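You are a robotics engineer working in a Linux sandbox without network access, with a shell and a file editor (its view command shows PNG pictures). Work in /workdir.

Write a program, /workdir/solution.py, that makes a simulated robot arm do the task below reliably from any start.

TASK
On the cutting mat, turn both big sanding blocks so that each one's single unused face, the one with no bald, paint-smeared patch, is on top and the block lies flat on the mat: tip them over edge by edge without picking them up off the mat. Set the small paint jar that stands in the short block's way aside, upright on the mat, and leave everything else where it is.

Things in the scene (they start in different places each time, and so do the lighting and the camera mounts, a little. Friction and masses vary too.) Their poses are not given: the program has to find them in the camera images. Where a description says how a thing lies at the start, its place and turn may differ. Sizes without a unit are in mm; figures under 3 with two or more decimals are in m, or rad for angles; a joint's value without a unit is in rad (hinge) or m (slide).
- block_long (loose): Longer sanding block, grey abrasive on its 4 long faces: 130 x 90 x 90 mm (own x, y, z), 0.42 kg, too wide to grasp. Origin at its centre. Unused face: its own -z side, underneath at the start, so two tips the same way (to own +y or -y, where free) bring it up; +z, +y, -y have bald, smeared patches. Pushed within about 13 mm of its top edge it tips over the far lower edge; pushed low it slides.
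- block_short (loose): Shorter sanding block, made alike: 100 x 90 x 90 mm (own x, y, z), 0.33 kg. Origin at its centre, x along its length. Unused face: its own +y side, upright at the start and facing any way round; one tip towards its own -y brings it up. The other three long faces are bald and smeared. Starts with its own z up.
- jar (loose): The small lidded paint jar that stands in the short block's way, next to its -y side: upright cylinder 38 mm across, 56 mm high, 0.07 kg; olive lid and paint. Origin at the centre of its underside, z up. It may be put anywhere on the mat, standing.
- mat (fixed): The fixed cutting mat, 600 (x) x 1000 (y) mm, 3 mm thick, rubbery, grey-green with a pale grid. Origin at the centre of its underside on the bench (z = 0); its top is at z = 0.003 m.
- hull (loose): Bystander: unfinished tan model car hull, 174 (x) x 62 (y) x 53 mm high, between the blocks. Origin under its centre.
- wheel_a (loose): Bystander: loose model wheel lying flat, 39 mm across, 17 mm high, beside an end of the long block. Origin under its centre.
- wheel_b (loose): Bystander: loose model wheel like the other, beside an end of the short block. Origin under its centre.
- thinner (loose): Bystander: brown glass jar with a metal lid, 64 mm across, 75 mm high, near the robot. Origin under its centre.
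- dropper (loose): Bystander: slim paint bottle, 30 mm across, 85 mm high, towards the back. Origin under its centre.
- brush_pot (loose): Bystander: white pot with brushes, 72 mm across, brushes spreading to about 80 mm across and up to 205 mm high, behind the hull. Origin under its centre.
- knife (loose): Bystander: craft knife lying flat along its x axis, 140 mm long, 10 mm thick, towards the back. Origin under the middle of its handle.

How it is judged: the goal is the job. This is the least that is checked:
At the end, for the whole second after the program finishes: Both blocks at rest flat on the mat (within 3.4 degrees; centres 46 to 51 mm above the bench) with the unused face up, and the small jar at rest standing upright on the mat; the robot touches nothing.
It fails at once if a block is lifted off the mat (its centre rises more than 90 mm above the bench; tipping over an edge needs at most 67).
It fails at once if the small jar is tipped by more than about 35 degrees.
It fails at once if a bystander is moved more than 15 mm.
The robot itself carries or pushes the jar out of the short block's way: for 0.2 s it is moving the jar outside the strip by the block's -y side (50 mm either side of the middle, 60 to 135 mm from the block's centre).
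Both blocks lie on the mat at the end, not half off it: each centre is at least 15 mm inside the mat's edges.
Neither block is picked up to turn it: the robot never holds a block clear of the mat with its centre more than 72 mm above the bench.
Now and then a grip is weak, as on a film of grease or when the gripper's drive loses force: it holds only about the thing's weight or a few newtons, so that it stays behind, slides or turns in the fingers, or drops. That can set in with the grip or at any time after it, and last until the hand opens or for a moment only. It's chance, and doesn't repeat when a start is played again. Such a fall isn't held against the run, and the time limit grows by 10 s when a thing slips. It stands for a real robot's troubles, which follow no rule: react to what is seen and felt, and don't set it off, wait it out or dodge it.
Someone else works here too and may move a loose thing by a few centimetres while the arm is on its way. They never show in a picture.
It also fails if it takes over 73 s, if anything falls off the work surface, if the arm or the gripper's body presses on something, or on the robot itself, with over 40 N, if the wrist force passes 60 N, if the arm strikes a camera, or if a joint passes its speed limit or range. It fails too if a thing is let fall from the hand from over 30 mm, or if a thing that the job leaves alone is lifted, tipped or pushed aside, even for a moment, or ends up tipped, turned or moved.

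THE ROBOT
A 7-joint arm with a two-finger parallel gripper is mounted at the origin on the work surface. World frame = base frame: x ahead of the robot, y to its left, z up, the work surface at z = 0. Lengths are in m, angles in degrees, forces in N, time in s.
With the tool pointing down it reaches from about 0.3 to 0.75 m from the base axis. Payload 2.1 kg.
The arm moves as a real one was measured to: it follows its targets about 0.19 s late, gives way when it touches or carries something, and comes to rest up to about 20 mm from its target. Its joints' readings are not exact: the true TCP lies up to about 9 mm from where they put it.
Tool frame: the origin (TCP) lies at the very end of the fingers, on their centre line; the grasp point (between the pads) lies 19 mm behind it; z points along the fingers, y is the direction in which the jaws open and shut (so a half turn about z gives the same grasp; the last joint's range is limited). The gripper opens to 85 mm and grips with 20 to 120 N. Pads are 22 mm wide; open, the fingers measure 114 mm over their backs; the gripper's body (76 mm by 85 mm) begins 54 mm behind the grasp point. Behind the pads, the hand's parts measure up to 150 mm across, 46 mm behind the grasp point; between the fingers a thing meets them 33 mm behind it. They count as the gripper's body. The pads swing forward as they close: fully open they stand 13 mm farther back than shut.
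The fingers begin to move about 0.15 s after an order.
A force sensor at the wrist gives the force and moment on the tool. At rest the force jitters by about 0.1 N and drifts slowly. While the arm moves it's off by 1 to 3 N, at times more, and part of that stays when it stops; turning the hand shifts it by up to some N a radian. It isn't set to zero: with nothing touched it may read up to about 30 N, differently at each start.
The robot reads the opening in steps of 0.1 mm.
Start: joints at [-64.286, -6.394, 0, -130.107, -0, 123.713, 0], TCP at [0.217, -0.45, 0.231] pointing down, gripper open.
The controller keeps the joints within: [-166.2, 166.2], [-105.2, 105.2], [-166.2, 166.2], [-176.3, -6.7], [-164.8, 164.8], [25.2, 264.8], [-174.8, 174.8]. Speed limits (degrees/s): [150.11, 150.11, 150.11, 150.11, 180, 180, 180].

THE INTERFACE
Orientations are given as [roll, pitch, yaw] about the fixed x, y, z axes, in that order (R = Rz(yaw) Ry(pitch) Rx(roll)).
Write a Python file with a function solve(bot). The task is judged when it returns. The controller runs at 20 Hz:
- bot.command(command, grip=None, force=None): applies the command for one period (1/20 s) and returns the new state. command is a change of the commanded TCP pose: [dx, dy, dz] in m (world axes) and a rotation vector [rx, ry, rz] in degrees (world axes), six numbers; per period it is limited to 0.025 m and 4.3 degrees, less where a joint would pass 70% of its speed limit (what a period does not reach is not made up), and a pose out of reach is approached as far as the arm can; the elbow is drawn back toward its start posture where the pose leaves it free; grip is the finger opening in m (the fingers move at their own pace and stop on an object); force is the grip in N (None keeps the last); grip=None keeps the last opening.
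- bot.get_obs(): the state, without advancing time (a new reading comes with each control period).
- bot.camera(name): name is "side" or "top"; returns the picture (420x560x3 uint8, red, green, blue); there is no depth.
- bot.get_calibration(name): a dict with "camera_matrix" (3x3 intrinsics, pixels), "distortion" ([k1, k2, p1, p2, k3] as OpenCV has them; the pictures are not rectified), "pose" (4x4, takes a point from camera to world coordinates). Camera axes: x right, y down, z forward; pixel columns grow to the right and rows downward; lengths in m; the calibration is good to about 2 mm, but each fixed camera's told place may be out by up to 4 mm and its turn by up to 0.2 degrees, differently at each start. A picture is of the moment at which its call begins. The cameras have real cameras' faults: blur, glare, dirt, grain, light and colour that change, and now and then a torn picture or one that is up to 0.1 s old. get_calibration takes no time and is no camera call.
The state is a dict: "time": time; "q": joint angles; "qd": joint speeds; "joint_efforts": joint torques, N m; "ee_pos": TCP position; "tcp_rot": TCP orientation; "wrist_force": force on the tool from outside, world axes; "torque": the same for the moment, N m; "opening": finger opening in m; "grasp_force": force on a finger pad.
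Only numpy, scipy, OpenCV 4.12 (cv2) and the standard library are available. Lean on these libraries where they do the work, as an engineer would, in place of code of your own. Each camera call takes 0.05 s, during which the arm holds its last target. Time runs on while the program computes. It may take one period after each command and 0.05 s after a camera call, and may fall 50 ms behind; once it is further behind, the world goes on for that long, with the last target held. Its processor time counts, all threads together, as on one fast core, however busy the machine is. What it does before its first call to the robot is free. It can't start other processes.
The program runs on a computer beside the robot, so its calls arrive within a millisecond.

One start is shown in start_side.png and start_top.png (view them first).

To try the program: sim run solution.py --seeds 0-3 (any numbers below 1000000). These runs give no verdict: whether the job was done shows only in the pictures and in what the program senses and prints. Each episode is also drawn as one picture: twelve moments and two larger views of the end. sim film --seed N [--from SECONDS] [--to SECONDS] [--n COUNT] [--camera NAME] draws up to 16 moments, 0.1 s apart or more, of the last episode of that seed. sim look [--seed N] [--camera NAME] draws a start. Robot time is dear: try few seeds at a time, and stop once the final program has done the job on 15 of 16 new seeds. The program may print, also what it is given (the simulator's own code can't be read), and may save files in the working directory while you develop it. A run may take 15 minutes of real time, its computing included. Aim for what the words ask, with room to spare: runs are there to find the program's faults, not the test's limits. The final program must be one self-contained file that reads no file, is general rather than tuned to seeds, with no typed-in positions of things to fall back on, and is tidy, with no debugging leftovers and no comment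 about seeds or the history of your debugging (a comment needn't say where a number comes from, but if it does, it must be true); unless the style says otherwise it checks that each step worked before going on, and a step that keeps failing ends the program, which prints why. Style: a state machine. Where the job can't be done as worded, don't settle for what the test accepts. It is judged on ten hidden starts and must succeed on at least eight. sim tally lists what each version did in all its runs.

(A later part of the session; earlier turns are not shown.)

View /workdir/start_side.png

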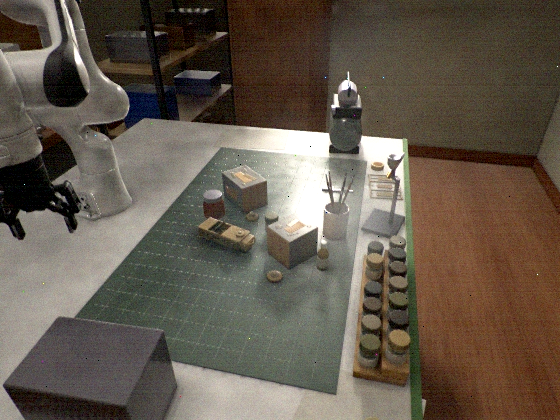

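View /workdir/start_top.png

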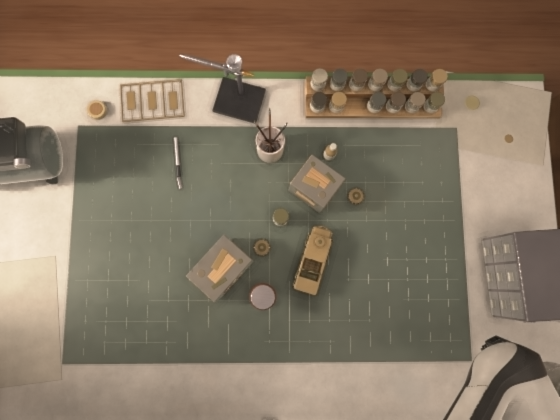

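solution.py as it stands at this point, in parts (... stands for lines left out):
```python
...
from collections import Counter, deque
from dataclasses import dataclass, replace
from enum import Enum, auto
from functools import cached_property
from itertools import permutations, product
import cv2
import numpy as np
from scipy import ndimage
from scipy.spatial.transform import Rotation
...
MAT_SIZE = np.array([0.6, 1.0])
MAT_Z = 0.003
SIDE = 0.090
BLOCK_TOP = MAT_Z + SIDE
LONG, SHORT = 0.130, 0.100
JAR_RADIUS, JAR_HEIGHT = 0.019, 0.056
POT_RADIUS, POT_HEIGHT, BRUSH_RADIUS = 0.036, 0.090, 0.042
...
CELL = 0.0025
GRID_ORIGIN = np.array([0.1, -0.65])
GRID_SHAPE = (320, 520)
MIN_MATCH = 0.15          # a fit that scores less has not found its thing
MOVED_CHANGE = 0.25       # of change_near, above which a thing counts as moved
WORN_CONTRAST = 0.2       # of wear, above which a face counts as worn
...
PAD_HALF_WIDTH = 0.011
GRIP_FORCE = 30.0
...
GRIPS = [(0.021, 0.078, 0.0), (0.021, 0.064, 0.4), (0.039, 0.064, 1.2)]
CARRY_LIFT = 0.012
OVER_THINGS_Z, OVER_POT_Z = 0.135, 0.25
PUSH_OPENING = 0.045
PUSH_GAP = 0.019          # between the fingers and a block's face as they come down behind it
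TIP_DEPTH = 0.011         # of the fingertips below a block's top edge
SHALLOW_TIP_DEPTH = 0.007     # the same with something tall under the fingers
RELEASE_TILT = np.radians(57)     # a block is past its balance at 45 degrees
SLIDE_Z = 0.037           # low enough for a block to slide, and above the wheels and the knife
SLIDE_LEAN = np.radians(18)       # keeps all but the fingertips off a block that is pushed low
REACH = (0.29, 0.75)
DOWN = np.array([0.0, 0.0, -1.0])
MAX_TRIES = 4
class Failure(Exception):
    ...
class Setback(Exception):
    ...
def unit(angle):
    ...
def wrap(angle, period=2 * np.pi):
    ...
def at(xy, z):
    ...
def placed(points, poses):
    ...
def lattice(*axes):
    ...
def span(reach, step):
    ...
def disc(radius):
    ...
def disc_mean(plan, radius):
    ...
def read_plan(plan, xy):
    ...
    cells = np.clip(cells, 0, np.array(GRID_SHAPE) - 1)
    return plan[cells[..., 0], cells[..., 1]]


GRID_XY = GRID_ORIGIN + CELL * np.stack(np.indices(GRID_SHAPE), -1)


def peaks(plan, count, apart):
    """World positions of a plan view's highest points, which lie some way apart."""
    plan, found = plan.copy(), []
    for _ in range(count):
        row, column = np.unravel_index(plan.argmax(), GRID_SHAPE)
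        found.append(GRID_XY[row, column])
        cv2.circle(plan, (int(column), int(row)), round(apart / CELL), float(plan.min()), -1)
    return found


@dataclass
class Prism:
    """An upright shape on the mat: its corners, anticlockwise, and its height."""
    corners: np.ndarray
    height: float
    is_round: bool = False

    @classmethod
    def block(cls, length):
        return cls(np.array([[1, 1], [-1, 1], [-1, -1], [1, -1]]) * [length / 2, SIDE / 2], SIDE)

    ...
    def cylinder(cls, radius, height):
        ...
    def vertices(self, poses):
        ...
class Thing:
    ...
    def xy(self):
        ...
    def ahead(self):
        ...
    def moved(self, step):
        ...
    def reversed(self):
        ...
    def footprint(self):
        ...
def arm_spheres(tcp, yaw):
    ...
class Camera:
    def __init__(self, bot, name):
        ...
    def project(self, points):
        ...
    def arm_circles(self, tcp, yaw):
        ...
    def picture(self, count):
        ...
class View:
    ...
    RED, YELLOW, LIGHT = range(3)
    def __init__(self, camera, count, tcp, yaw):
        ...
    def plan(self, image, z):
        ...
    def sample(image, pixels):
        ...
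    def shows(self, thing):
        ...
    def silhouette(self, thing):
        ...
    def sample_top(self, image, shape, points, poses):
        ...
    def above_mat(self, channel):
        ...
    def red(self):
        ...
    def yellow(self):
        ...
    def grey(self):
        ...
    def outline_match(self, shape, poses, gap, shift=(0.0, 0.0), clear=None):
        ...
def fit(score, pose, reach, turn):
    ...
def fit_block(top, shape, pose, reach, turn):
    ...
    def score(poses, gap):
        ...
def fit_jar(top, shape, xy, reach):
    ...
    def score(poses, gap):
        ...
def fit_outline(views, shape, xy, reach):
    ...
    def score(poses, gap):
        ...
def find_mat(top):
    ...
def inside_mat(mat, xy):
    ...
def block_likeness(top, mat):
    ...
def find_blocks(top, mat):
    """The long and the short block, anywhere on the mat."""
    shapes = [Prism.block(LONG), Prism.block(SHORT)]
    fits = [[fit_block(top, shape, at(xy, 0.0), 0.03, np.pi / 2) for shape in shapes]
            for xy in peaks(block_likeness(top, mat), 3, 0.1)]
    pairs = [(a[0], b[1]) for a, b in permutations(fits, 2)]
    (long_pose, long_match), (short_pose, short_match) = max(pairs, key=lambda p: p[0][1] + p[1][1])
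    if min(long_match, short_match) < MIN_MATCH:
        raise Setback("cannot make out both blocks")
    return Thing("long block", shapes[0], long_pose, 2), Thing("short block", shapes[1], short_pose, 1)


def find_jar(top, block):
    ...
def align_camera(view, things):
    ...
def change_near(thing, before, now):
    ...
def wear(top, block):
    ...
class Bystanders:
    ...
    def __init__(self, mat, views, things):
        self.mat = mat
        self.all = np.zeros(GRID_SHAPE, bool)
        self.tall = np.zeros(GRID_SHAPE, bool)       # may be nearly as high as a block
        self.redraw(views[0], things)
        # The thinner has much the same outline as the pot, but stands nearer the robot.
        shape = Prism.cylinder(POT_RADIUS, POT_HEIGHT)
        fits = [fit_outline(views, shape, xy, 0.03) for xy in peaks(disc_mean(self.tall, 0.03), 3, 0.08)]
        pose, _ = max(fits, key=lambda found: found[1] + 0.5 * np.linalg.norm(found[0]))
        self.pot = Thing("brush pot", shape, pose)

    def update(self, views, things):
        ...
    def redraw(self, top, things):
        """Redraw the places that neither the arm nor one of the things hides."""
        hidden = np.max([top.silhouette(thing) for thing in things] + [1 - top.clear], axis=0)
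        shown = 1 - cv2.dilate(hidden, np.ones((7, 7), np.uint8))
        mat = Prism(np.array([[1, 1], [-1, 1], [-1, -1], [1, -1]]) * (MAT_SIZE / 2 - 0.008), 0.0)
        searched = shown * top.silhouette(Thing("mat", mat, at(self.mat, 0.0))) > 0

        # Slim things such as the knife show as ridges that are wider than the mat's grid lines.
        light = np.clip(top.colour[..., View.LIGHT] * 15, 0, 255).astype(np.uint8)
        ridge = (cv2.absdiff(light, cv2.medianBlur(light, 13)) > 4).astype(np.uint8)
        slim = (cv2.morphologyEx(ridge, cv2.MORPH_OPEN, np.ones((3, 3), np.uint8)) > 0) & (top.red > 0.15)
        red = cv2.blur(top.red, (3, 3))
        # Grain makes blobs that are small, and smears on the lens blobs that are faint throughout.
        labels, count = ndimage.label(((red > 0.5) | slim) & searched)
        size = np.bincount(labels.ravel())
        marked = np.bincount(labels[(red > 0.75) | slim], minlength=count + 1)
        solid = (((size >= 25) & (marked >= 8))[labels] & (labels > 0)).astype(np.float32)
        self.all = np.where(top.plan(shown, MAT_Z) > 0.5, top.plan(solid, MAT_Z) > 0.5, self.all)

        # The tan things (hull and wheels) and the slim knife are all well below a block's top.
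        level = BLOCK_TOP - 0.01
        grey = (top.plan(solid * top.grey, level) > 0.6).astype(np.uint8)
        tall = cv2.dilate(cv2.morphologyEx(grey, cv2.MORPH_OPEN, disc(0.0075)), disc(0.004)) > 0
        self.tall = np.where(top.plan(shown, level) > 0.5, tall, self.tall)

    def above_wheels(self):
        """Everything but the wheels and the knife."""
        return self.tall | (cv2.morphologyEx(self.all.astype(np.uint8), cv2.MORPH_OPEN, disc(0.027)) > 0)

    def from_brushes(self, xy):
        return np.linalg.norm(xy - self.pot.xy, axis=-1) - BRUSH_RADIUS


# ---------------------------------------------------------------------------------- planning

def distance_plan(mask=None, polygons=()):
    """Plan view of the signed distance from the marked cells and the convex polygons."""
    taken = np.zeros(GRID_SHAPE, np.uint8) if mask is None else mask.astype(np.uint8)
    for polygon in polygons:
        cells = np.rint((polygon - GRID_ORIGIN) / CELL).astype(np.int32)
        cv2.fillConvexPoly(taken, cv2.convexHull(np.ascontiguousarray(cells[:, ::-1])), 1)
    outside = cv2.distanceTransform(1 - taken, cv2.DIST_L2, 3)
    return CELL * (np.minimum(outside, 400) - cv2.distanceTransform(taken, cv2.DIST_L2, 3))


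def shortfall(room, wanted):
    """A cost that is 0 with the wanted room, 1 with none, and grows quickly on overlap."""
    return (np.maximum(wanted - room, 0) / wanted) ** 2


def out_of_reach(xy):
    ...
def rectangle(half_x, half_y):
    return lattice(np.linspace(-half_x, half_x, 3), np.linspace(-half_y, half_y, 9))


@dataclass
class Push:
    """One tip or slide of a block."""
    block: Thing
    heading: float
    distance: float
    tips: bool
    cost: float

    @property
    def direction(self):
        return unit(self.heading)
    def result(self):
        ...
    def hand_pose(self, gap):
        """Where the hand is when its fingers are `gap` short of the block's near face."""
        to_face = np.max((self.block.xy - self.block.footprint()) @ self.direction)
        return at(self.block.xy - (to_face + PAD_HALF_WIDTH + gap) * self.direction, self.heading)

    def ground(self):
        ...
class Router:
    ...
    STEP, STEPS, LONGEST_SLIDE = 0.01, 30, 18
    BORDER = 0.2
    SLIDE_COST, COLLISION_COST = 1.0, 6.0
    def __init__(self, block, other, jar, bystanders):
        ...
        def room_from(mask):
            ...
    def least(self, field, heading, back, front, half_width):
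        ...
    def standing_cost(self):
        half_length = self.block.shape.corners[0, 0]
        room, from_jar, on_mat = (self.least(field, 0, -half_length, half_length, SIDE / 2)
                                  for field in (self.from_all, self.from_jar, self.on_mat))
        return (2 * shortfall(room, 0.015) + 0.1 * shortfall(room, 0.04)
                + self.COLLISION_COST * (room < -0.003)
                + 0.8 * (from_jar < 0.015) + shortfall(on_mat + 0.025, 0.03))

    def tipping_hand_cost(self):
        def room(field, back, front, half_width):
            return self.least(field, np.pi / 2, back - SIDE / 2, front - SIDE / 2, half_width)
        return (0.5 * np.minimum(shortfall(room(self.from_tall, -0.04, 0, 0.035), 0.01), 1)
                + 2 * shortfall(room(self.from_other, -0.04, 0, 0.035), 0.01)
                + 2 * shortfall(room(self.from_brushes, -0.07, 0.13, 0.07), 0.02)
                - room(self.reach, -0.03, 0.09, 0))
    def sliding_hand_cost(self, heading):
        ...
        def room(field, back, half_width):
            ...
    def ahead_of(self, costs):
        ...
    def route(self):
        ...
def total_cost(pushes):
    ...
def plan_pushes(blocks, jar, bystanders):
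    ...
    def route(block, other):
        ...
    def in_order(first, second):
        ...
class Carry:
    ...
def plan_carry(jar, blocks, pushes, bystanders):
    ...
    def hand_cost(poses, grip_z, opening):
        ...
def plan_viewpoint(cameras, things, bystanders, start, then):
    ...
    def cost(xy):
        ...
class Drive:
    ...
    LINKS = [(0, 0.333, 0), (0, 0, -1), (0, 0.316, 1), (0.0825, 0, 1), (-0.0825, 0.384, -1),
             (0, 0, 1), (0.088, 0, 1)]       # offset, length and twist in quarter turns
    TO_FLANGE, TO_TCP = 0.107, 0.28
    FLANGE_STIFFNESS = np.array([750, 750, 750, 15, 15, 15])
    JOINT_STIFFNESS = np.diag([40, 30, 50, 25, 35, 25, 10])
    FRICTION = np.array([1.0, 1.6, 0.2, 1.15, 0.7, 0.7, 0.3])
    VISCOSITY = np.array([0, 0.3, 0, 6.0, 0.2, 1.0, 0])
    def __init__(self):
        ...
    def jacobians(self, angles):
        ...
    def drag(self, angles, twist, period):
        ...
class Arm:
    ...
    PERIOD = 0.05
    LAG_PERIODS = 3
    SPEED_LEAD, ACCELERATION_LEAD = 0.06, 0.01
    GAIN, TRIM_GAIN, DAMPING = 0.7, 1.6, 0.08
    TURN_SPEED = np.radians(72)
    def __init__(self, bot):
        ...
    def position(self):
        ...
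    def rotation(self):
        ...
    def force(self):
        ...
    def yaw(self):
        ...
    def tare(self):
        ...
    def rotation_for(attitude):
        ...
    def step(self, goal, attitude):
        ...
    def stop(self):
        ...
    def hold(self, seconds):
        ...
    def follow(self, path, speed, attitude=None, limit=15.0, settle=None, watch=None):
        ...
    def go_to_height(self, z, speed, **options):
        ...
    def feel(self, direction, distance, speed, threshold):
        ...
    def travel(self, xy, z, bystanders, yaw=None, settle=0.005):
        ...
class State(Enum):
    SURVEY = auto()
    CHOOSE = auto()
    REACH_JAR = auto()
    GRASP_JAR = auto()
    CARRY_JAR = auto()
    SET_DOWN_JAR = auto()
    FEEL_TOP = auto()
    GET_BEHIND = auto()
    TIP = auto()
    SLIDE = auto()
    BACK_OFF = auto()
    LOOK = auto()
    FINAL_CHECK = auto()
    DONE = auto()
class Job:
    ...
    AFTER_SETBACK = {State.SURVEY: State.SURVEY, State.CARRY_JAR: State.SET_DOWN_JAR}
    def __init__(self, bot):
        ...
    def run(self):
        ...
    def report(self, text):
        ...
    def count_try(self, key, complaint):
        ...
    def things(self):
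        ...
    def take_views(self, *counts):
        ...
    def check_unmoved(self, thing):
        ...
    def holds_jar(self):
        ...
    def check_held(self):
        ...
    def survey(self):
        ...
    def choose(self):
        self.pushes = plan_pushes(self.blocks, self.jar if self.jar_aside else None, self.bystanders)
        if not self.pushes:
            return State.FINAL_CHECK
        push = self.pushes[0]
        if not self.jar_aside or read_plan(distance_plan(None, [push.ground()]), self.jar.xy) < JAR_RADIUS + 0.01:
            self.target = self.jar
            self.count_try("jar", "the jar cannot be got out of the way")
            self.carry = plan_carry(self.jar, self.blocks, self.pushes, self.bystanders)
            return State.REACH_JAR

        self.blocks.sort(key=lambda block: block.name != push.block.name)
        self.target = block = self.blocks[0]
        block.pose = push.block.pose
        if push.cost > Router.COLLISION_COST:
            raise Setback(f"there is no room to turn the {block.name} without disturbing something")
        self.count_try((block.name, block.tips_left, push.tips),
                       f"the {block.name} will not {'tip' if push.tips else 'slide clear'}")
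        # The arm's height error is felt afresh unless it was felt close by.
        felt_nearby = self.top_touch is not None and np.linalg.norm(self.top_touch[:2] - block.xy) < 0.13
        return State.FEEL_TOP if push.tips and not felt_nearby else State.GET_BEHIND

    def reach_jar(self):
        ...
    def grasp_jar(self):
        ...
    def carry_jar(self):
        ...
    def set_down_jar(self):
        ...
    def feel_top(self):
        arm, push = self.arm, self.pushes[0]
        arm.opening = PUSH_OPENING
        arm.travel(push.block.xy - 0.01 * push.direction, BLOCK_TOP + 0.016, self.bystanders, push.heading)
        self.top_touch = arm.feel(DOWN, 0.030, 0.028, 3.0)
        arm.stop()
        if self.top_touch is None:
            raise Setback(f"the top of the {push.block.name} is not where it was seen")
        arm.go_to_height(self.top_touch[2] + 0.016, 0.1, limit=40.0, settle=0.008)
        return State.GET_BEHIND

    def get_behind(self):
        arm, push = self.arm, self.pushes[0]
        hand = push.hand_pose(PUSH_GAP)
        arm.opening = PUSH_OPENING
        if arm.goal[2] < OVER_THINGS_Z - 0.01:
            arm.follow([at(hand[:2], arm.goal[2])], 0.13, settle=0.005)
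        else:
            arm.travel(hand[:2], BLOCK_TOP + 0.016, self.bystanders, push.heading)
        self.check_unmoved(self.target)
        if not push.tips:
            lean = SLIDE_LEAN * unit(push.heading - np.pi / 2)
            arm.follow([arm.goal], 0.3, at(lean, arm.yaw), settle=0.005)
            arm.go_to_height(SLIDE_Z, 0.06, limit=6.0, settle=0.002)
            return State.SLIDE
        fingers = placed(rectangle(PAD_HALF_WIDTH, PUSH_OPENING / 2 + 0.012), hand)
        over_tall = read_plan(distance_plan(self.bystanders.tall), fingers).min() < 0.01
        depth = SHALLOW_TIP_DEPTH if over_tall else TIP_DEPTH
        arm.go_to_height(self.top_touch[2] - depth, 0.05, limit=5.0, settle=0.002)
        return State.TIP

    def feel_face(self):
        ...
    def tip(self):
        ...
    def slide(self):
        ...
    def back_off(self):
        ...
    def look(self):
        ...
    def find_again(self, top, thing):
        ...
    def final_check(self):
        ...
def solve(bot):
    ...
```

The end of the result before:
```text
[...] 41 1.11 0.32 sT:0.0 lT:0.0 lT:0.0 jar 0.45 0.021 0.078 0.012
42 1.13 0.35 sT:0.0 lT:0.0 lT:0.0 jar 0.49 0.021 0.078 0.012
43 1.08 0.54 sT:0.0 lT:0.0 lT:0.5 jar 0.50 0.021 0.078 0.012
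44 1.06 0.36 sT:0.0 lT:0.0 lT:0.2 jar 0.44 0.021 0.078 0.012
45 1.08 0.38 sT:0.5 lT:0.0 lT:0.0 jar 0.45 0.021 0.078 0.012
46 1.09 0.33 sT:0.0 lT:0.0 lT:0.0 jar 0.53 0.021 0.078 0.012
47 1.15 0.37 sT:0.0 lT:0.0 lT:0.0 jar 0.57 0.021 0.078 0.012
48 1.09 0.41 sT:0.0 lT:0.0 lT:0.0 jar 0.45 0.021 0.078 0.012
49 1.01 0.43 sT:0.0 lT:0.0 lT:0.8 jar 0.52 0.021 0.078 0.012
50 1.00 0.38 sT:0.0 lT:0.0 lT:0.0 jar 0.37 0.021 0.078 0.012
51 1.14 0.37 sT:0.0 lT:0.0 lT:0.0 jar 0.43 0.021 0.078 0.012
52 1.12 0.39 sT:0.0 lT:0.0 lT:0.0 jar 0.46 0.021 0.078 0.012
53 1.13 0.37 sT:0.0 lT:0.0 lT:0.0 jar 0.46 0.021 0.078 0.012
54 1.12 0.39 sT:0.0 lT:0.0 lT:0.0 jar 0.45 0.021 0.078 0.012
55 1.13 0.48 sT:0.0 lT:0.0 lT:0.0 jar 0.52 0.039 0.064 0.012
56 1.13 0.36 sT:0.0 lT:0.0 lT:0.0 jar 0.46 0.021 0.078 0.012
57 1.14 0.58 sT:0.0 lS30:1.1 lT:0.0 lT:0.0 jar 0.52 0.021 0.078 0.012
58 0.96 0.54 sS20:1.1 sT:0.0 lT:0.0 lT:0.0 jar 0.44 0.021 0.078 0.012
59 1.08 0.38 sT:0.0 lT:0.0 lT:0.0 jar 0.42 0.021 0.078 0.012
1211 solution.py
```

```bash
cd /workdir; wc solution.py v1.py p1_vision.py; sed -n 1,75p solution.py
```

View /workdir/pics/m0.png

View /workdir/pics/m1.png

View /workdir/pics/m2.png

```text
  1211   6332  55653 solution.py
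   974   4988  43404 v1.py
   375   2005  16150 p1_vision.py
  2560  13325 115207 total
"""Set the paint jar aside, then tip both sanding blocks until their unused faces are up.

Things are found by fitting their outlines in the two cameras' pictures. A block is tipped by
feeling for its top and its near face with the fingertips and then leading that face along an
arc about the far lower edge. Where a bystander leaves no room for that, the block is first slid
clear with a low push. Job holds the state machine. Units: m, rad, N, s.
"""
from collections import Counter, deque
from dataclasses import dataclass, replace
from enum import Enum, auto
from functools import cached_property
from itertools import permutations, product

import cv2
import numpy as np
from scipy import ndimage
from scipy.spatial.transform import Rotation

cv2.setNumThreads(1)

# Sizes of the things.
MAT_SIZE = np.array([0.6, 1.0])
MAT_Z = 0.003
SIDE = 0.090
BLOCK_TOP = MAT_Z + SIDE
LONG, SHORT = 0.130, 0.100
JAR_RADIUS, JAR_HEIGHT = 0.019, 0.056
POT_RADIUS, POT_HEIGHT, BRUSH_RADIUS = 0.036, 0.090, 0.042

# The plan view: a grid over the arm's workspace, indexed [x, y].
CELL = 0.0025
GRID_ORIGIN = np.array([0.1, -0.65])
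GRID_SHAPE = (320, 520)

MIN_MATCH = 0.15          # a fit that scores less has not found its thing
MOVED_CHANGE = 0.25       # of change_near, above which a thing counts as moved
WORN_CONTRAST = 0.2       # of wear, above which a face counts as worn

# The hand, and how it is used.
PAD_HALF_WIDTH = 0.011
GRIP_FORCE = 30.0
# Ways to hold the jar: fingertip height, opening, and a cost. A low grip is preferred, as its
# closing fingers slide the jar to the middle where higher ones would tilt it.
GRIPS = [(0.021, 0.078, 0.0), (0.021, 0.064, 0.4), (0.039, 0.064, 1.2)]
CARRY_LIFT = 0.012
OVER_THINGS_Z, OVER_POT_Z = 0.135, 0.25
PUSH_OPENING = 0.045
PUSH_GAP = 0.019          # between the fingers and a block's face as they come down behind it
TIP_DEPTH = 0.011         # of the fingertips below a block's top edge
SHALLOW_TIP_DEPTH = 0.007     # the same with something tall under the fingers
RELEASE_TILT = np.radians(57)     # a block is past its balance at 45 degrees
SLIDE_Z = 0.037           # low enough for a block to slide, and above the wheels and the knife
SLIDE_LEAN = np.radians(18)       # keeps all but the fingertips off a block that is pushed low
REACH = (0.29, 0.75)
DOWN = np.array([0.0, 0.0, -1.0])

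MAX_TRIES = 4


class Failure(Exception):
    """The job cannot go on."""


class Setback(Exception):
    """A step did not work; the arm backs off, looks again and retries."""


# ---------------------------------------------------------------------------------- geometry

def unit(angle):
    return np.stack([np.cos(angle), np.sin(angle)], -1)


def wrap(angle, period=2 * np.pi):
    return (angle + period / 2) % period - period / 2
```

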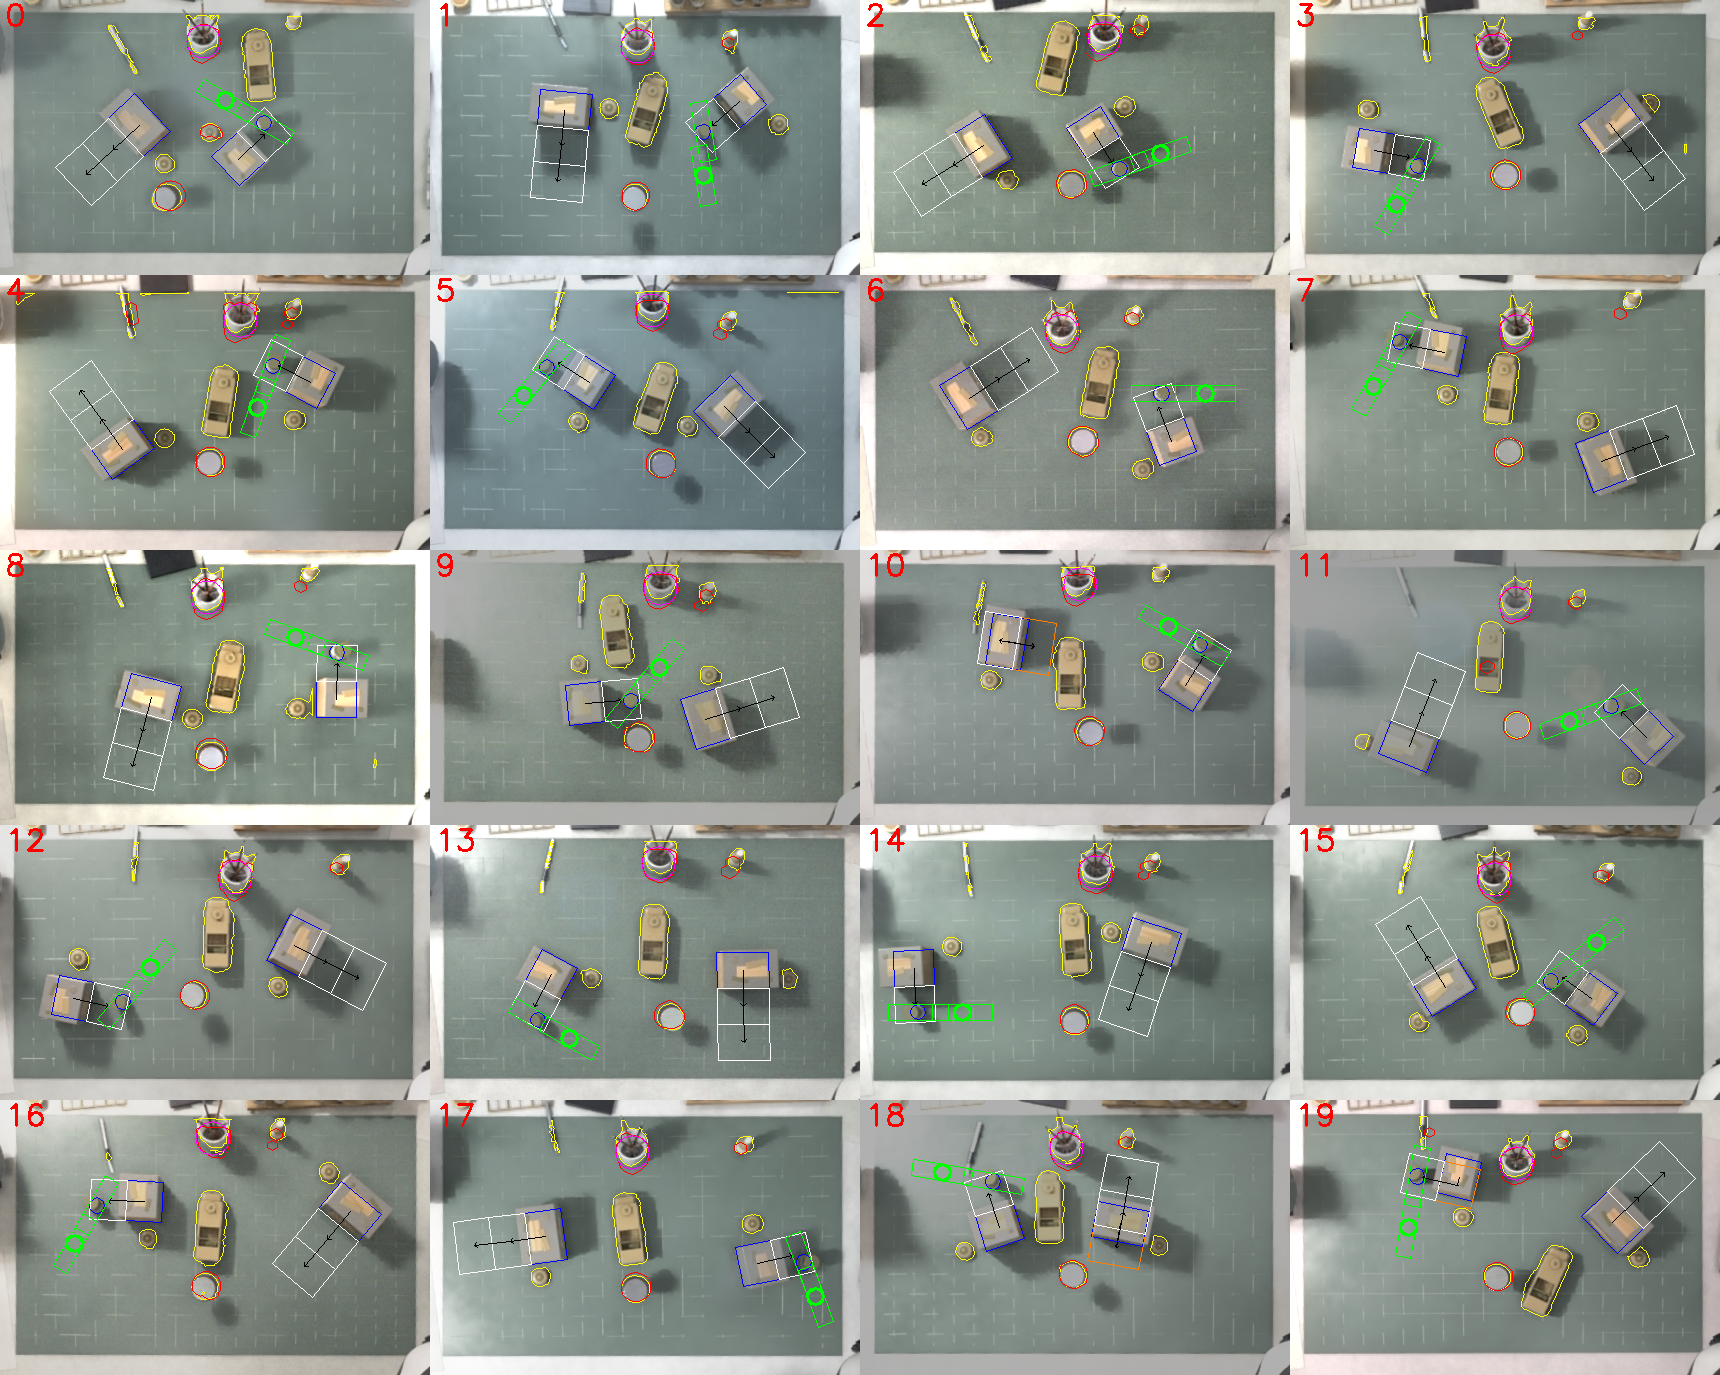

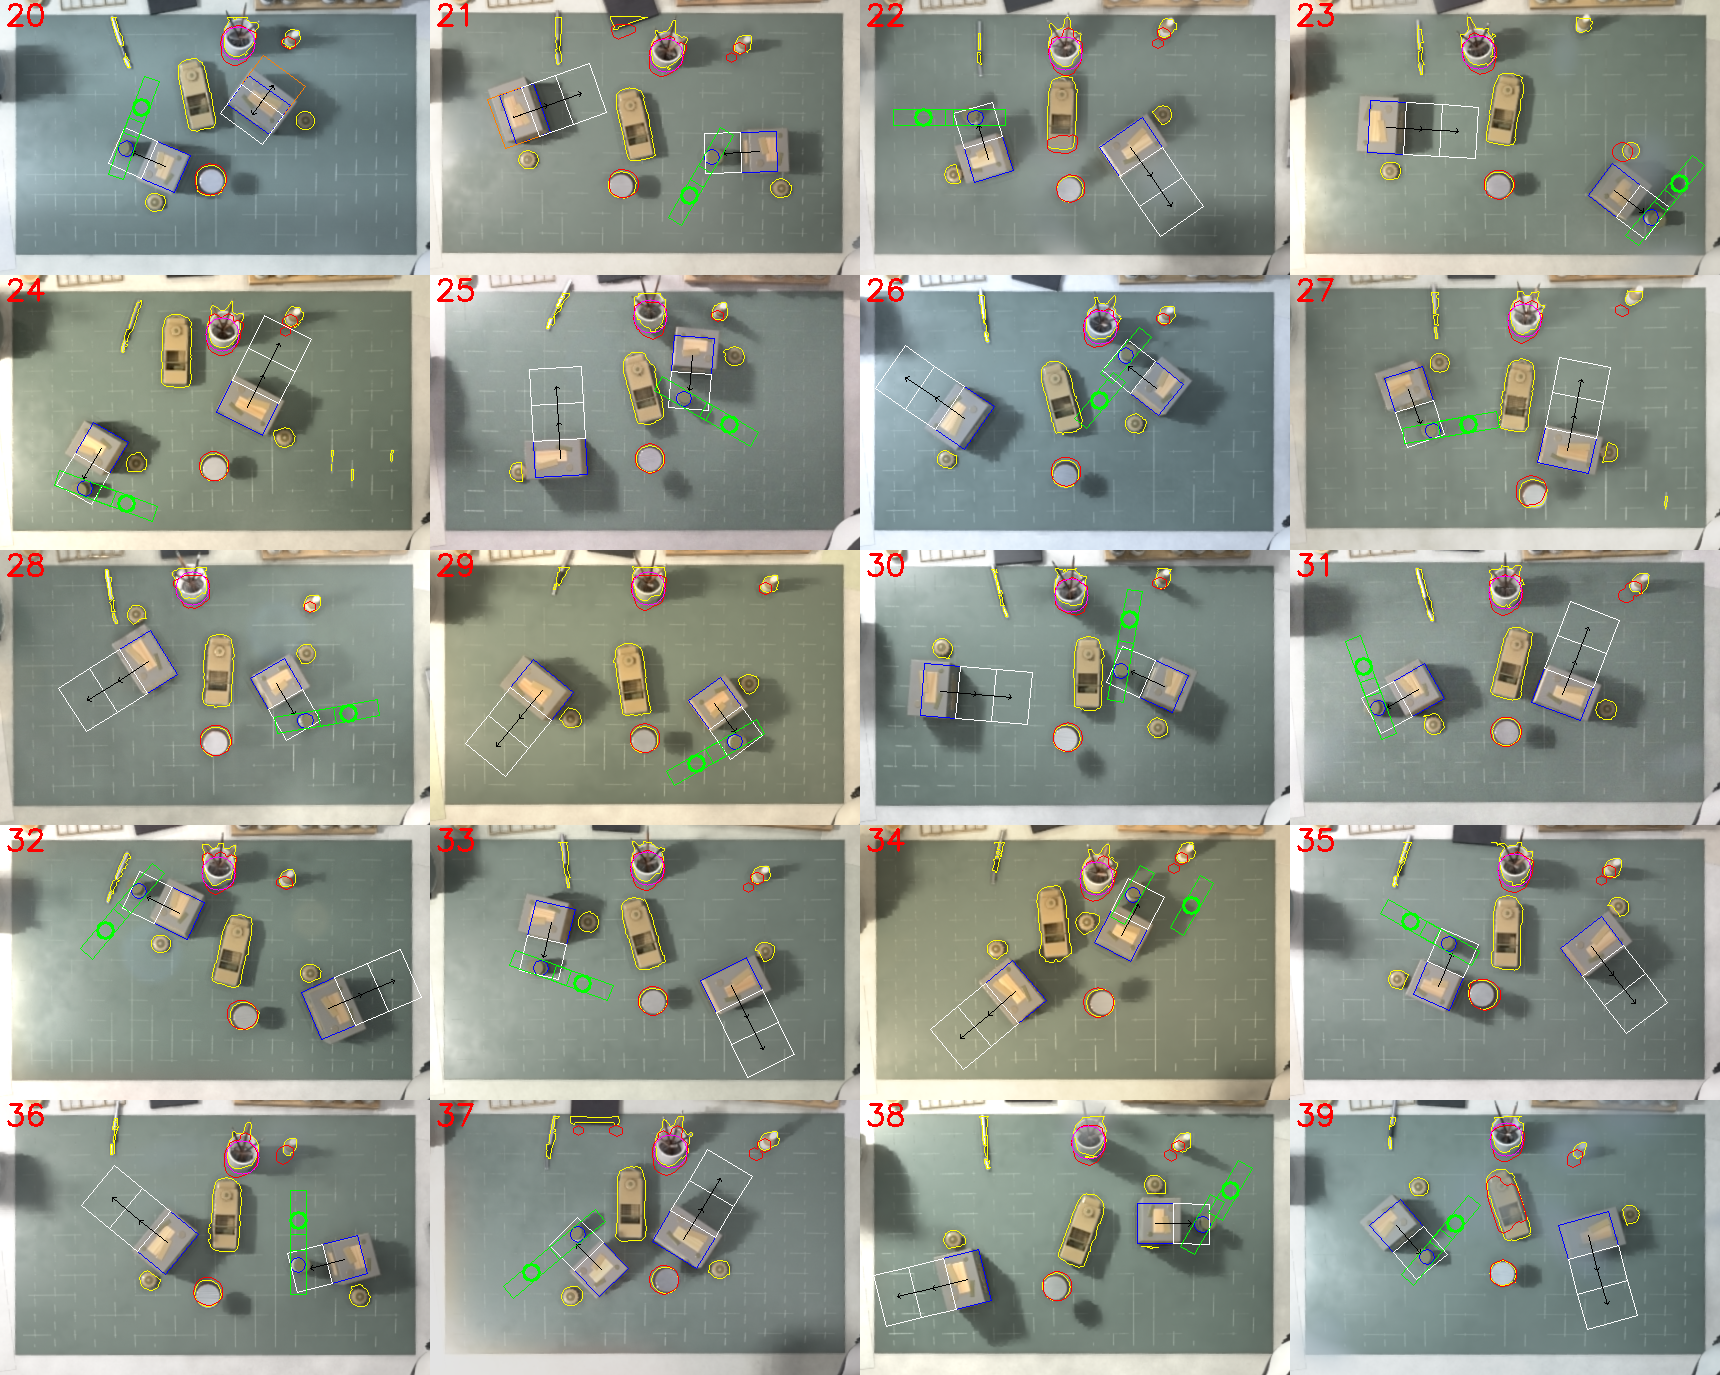

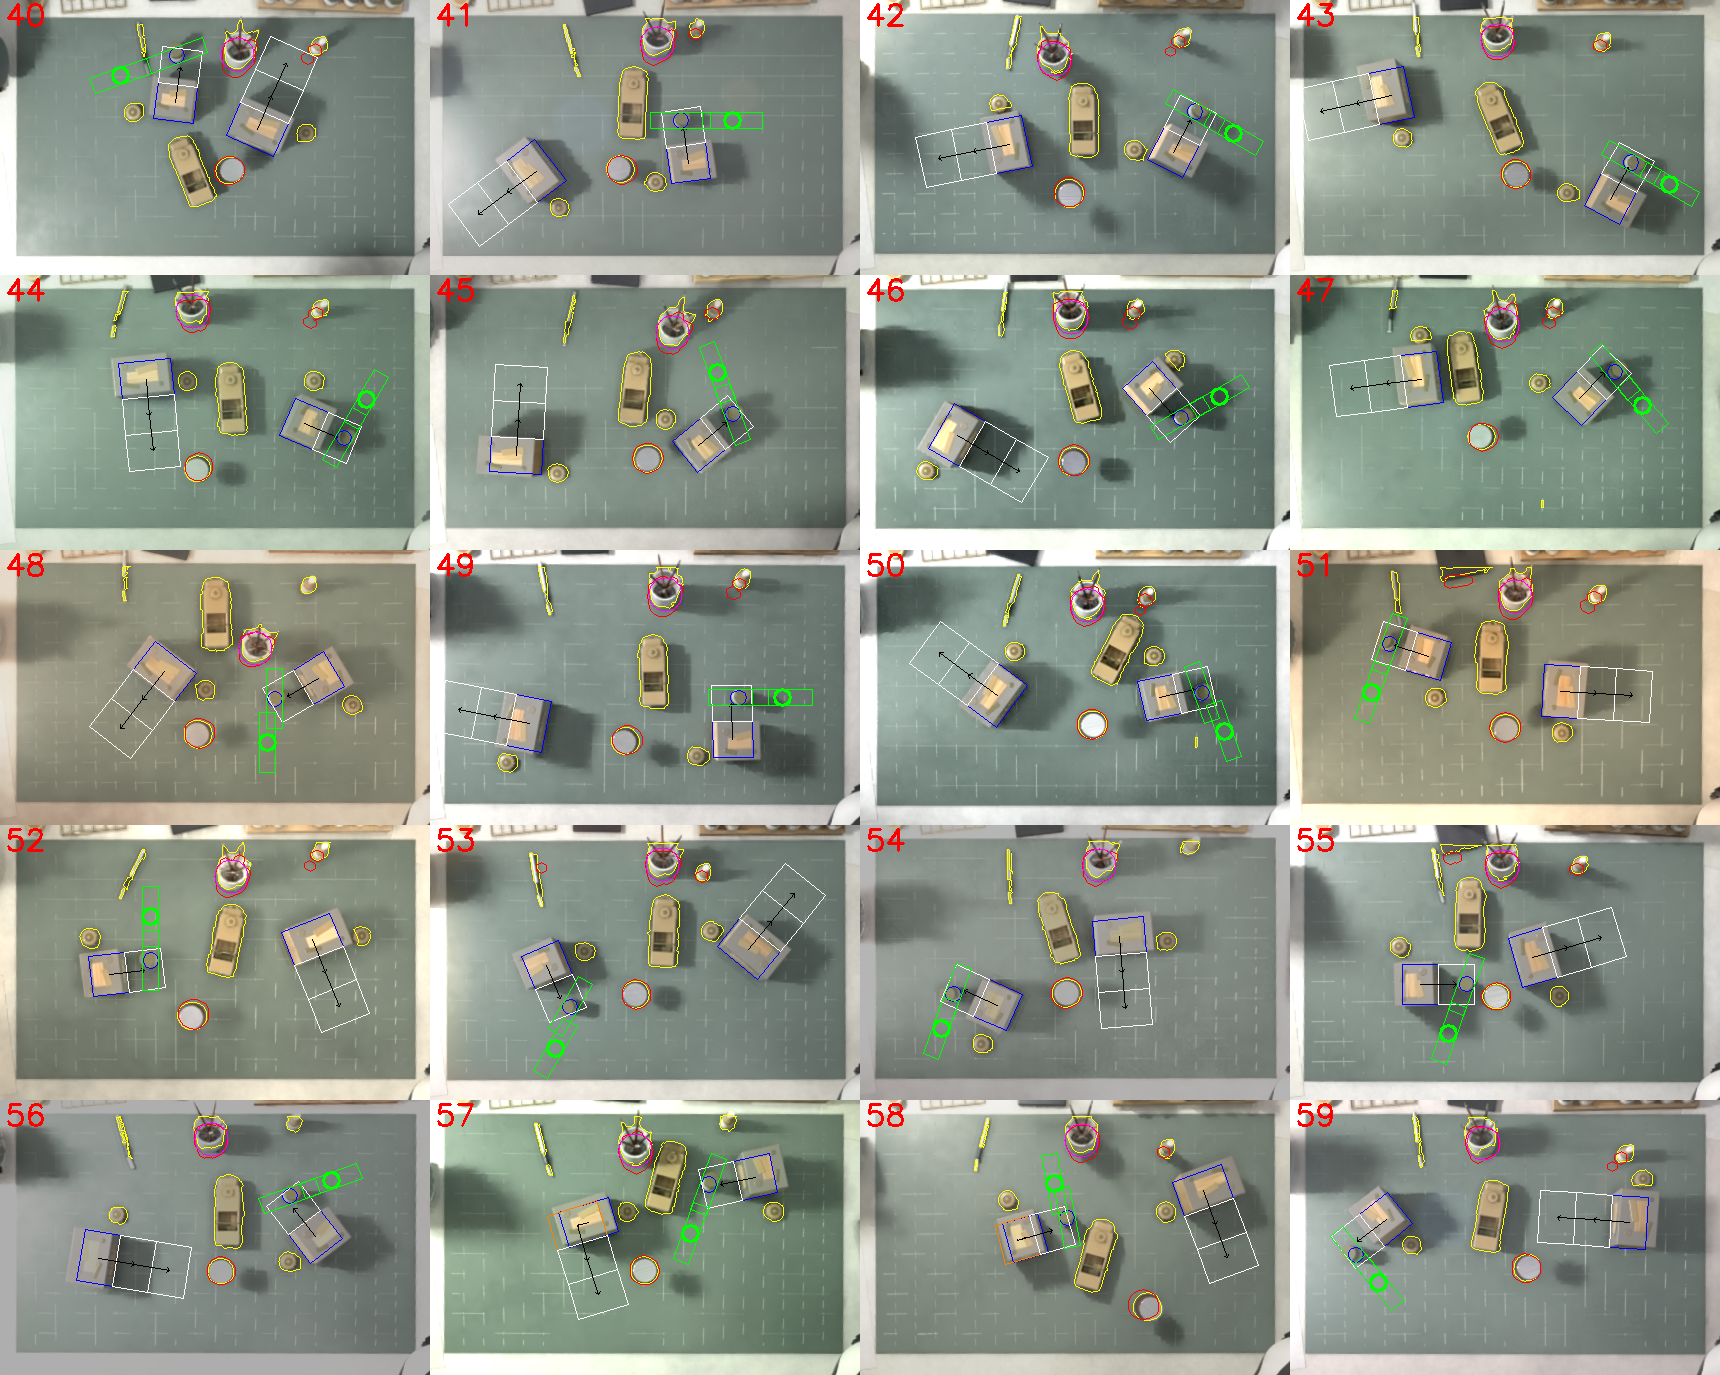

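```bash
cd /workdir; cat > ed.py <<'E'
s=open('solution.py').read()
def rep(a,b):
    global s
    assert s.count(a)==1,(a,s.count(a)); s=s.replace(a,b)
def between(a,b,new):
    global s
    i=s.index(a);j=s.index(b,i);s=s[:i]+new+s[j:]
def save(): open('solution.py','w').write(s)
E
python3 - <<'E'
exec(open('ed.py').read())
rep('''    def block(cls, length):
        return cls(np.array([[1, 1], [-1, 1], [-1, -1], [1, -1]]) * [length / 2, SIDE / 2], SIDE)
''','''    def box(cls, length, width, height):
        return cls(np.array([[1, 1], [-1, 1], [-1, -1], [1, -1]]) * [length / 2, width / 2], height)
''')
rep("[Prism.block(LONG), Prism.block(SHORT)]","[Prism.box(length, SIDE, SIDE) for length in (LONG, SHORT)]")
rep("POT_RADIUS, POT_HEIGHT,","KNIFE_LENGTH, KNIFE_WIDTH = 0.140, 0.010\nPOT_RADIUS, POT_HEIGHT,")
between('''        self.all = np.zeros(GRID_SHAPE, bool)''','''        # The thinner has''','''        self.solid = np.zeros(GRID_SHAPE, bool)      # all but the knife
        self.tall = np.zeros(GRID_SHAPE, bool)       # may be nearly as high as a block
        self.slim = np.full(GRID_SHAPE, 0.2, np.float32)     # how knife-like; 0.2 where unseen
        self.all = None
        self.redraw(views[0], things)
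''')
between('''        mat = Prism(np.array''','''        # The tan things''','''        mat = Thing("mat", Prism.box(*(MAT_SIZE - 0.02), 0.0), at(self.mat, 0.0))
        searched = shown * top.silhouette(mat)
        seen = top.plan(searched, MAT_Z) > 0.5

        # Grain makes blobs that are small, and smears on the lens blobs that are faint throughout.
        red = cv2.blur(top.red, (3, 3))
        labels, count = ndimage.label((red > 0.5) & (searched > 0))
        size = np.bincount(labels.ravel())
        strong = np.bincount(labels[red > 0.7], minlength=count + 1)
        solid = (((size >= 30) & (strong >= 8))[labels] & (labels > 0)).astype(np.float32)
        self.solid = np.where(seen, top.plan(solid, MAT_Z) > 0.5, self.solid)

        # The knife shows as a ridge that is wider than the mat's grid lines.
        light = np.clip(top.colour[..., View.LIGHT] * 15, 0, 255).astype(np.uint8)
        ridge = cv2.absdiff(light, cv2.medianBlur(light, 13)) / np.float32(15) + top.red
        ridge = np.clip(cv2.morphologyEx(ridge, cv2.MORPH_OPEN, np.ones((3, 3), np.uint8)), 0, 1)
        wide = cv2.morphologyEx(self.solid.astype(np.uint8), cv2.MORPH_OPEN, disc(0.0125))
        self.slim = np.where(seen, top.plan(ridge, MAT_Z) * (1 - cv2.dilate(wide, disc(0.015))), self.slim)
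        self.all = self.solid | (distance_plan(None, [self.find_knife().footprint()]) < 0.003)

''')
rep('''    def above_wheels(self):''','''    def find_knife(self):
        shape = Prism.box(KNIFE_LENGTH, KNIFE_WIDTH, KNIFE_WIDTH)
        axis, aside = lattice(span(KNIFE_LENGTH / 2, 0.01), [0.0]), np.array([0, 0.0125])
        slim = cv2.blur(self.slim, (3, 3))

        def score(poses, _):
            middle, left, right = (read_plan(slim, placed(axis + k * aside, poses)) for k in (0, 1, -1))
            return (middle - 0.5 * np.maximum(left, right)).mean(1)
        lines = disc_mean(slim - cv2.medianBlur(np.uint8(100 * slim), 15) / 100, 0.03)
        fits = [fit(score, at(xy, 0.0), 0.03, np.pi / 2) for xy in peaks(lines, 3, 0.05)]
        return Thing("knife", shape, max(fits, key=lambda found: found[1])[0])

    def above_wheels(self):''')
# move distance_plan to the geometry section
i=s.index("def distance_plan");j=s.index("def shortfall");f=s[i:j];s=s[:i]+s[j:]
rep("def peaks(",f+"def peaks(")
rep("shortfall(on_mat + 0.025, 0.03))","1.3 * shortfall(on_mat + 0.005, 0.025))")
rep('''                + 2 * shortfall(room(self.from_brushes, -0.07, 0.13, 0.07), 0.02)
''','''                + 0.3 * np.minimum(shortfall(room(self.from_brushes, -0.07, 0.13, 0.07), 0.02), 1)
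                + 2 * shortfall(room(self.from_brushes, -0.045, 0.13, 0.058), 0.015)
''')
rep('''    cost: float

''','''    cost: float
    sidestep: float = 0.0         # of the hand, to the left of the block's middle
    lean: float = 0.0             # of the hand; positive points the fingers ahead

''')
rep('''        return at(self.block.xy - (to_face + PAD_HALF_WIDTH + gap) * self.direction, self.heading)
''','''        offset = np.array([[-to_face - PAD_HALF_WIDTH - gap, self.sidestep]])
        return at(placed(offset, at(self.block.xy, self.heading))[0], self.heading)

    def choose_stance(self, bystanders):
        """Set the hand's lean and sidestep; in a tip they keep it away from the brushes."""
        if not self.tips:
            self.lean = SLIDE_LEAN
            return
        left = (bystanders.pot.xy - self.block.xy) @ unit(self.heading + np.pi / 2)
        poses = [self.hand_pose(gap) for gap in np.linspace(PUSH_GAP, -0.1, 7)]
        room = bystanders.from_brushes(placed(rectangle(0.038, 0.07), poses)).min(1)
        if room.min() < 0.025 and abs(left) > 0.04:
            self.sidestep = -np.sign(left) * 0.010
        if room[0] < 0.02 and room[0] < room[2] - 0.005:
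            self.lean = -SLIDE_LEAN
''')
rep('''        # The arm's height error is felt afresh unless it was felt close by.
        felt_nearby = self.top_touch is not None and np.linalg.norm(self.top_touch[:2] - block.xy) < 0.13
        return State.FEEL_TOP if push.tips and not felt_nearby else State.GET_BEHIND
''','''        push.choose_stance(self.bystanders)
        # The arm's height error is felt afresh unless it was felt close by. A hand that has to
        # lean clear of the brushes starts from above the block in any case.
        felt_nearby = self.top_touch is not None and np.linalg.norm(self.top_touch[:2] - block.xy) < 0.13
        return State.FEEL_TOP if push.tips and (push.lean or not felt_nearby) else State.GET_BEHIND
''')
rep("arm.travel(push.block.xy - 0.01 * push.direction, BLOCK_TOP","arm.travel(push.hand_pose(-0.05)[:2], BLOCK_TOP")
between('''        if arm.goal[2] < OVER_THINGS_Z - 0.01:''','''            arm.go_to_height(SLIDE_Z''','''        if arm.goal[2] > OVER_THINGS_Z - 0.01:
            arm.travel(hand[:2], BLOCK_TOP + 0.016, self.bystanders, push.heading)
        if push.lean or np.linalg.norm(arm.goal[:2] - hand[:2]) > 0.001:
            attitude = at(push.lean * unit(push.heading - np.pi / 2), arm.yaw)
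            arm.follow([at(hand[:2], arm.goal[2])], 0.13, attitude, settle=0.005)
        self.check_unmoved(self.target)
        if not push.tips:
''')
rep('''SLIDE_LEAN = np.radians(18)       # keeps all but the fingertips off a block that is pushed low''','''LEAN = np.radians(17)     # keeps the hand's body off a block pushed low, or off the brushes''')
s=s.replace("SLIDE_LEAN","LEAN")
save()
E
for a in 0 20 40; do python3 off.py $a > data/o$a.txt 2>&1 & done; wait; cat data/o{0,20,40}.txt | grep -E 'S[0-9]|:[1-9]|Err|line'; python3 -c "
import cv2,numpy as np
cv2.imwrite('pics/k.png',np.vstack([cv2.imread(f'pics/m{k}.png').reshape(5,275,4,430,3)[:,:150,:,:300].reshape(-1,1200,3) for k in range(3)]))"
```

View /workdir/pics/k.png

```text
10 0.79 0.52 sT:0.0 lS70:1.6 lT:0.3 lS90:1.7 lT:0.3 jar 0.47 0.021 0.078 0.012
18 1.31 0.45 sT:0.8 lS60:1.1 lT:0.0 lT:0.0 jar 0.44 0.021 0.078 0.012
19 1.12 0.59 sS20:2.7 sT:1.1 lT:0.0 lT:0.0 jar 0.47 0.021 0.064 0.012
20 1.61 0.28 sT:0.5 lS60:1.1 lT:0.1 lS90:1.2 lT:0.1 jar 0.47 0.021 0.078 0.012
21 0.70 0.46 sT:0.0 lT:0.0 lS50:1.1 lT:0.0 jar 0.48 0.021 0.078 0.012
24 0.68 0.28 sT:0.0 lT:0.0 lT:1.0 jar 0.49 0.021 0.078 0.012
32 1.41 0.58 sT:0.0 lT:0.0 lS110:1.2 lT:0.0 jar 0.46 0.021 0.078 0.012
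36 1.46 0.69 sT:0.0 lT:0.0 lS20:1.0 lT:0.0 jar 0.51 0.021 0.078 0.012
40 1.56 0.43 sT:0.0 lT:0.5 lT:1.6 jar 0.47 0.021 0.078 0.012
43 0.88 0.34 sT:0.0 lT:0.0 lS40:1.1 lT:0.0 jar 0.50 0.021 0.078 0.012
49 1.05 0.44 sT:0.0 lS40:1.1 lT:0.0 lT:0.0 jar 0.52 0.021 0.078 0.012
51 1.07 0.57 sT:1.5 lT:0.0 lT:0.0 jar 0.43 0.039 0.064 0.012
57 1.16 0.57 sT:0.0 lS30:1.1 lT:0.0 lT:0.0 jar 0.52 0.021 0.078 0.012
58 1.10 0.58 sT:1.0 lT:0.0 lT:0.0 jar 0.44 0.021 0.078 0.012
```

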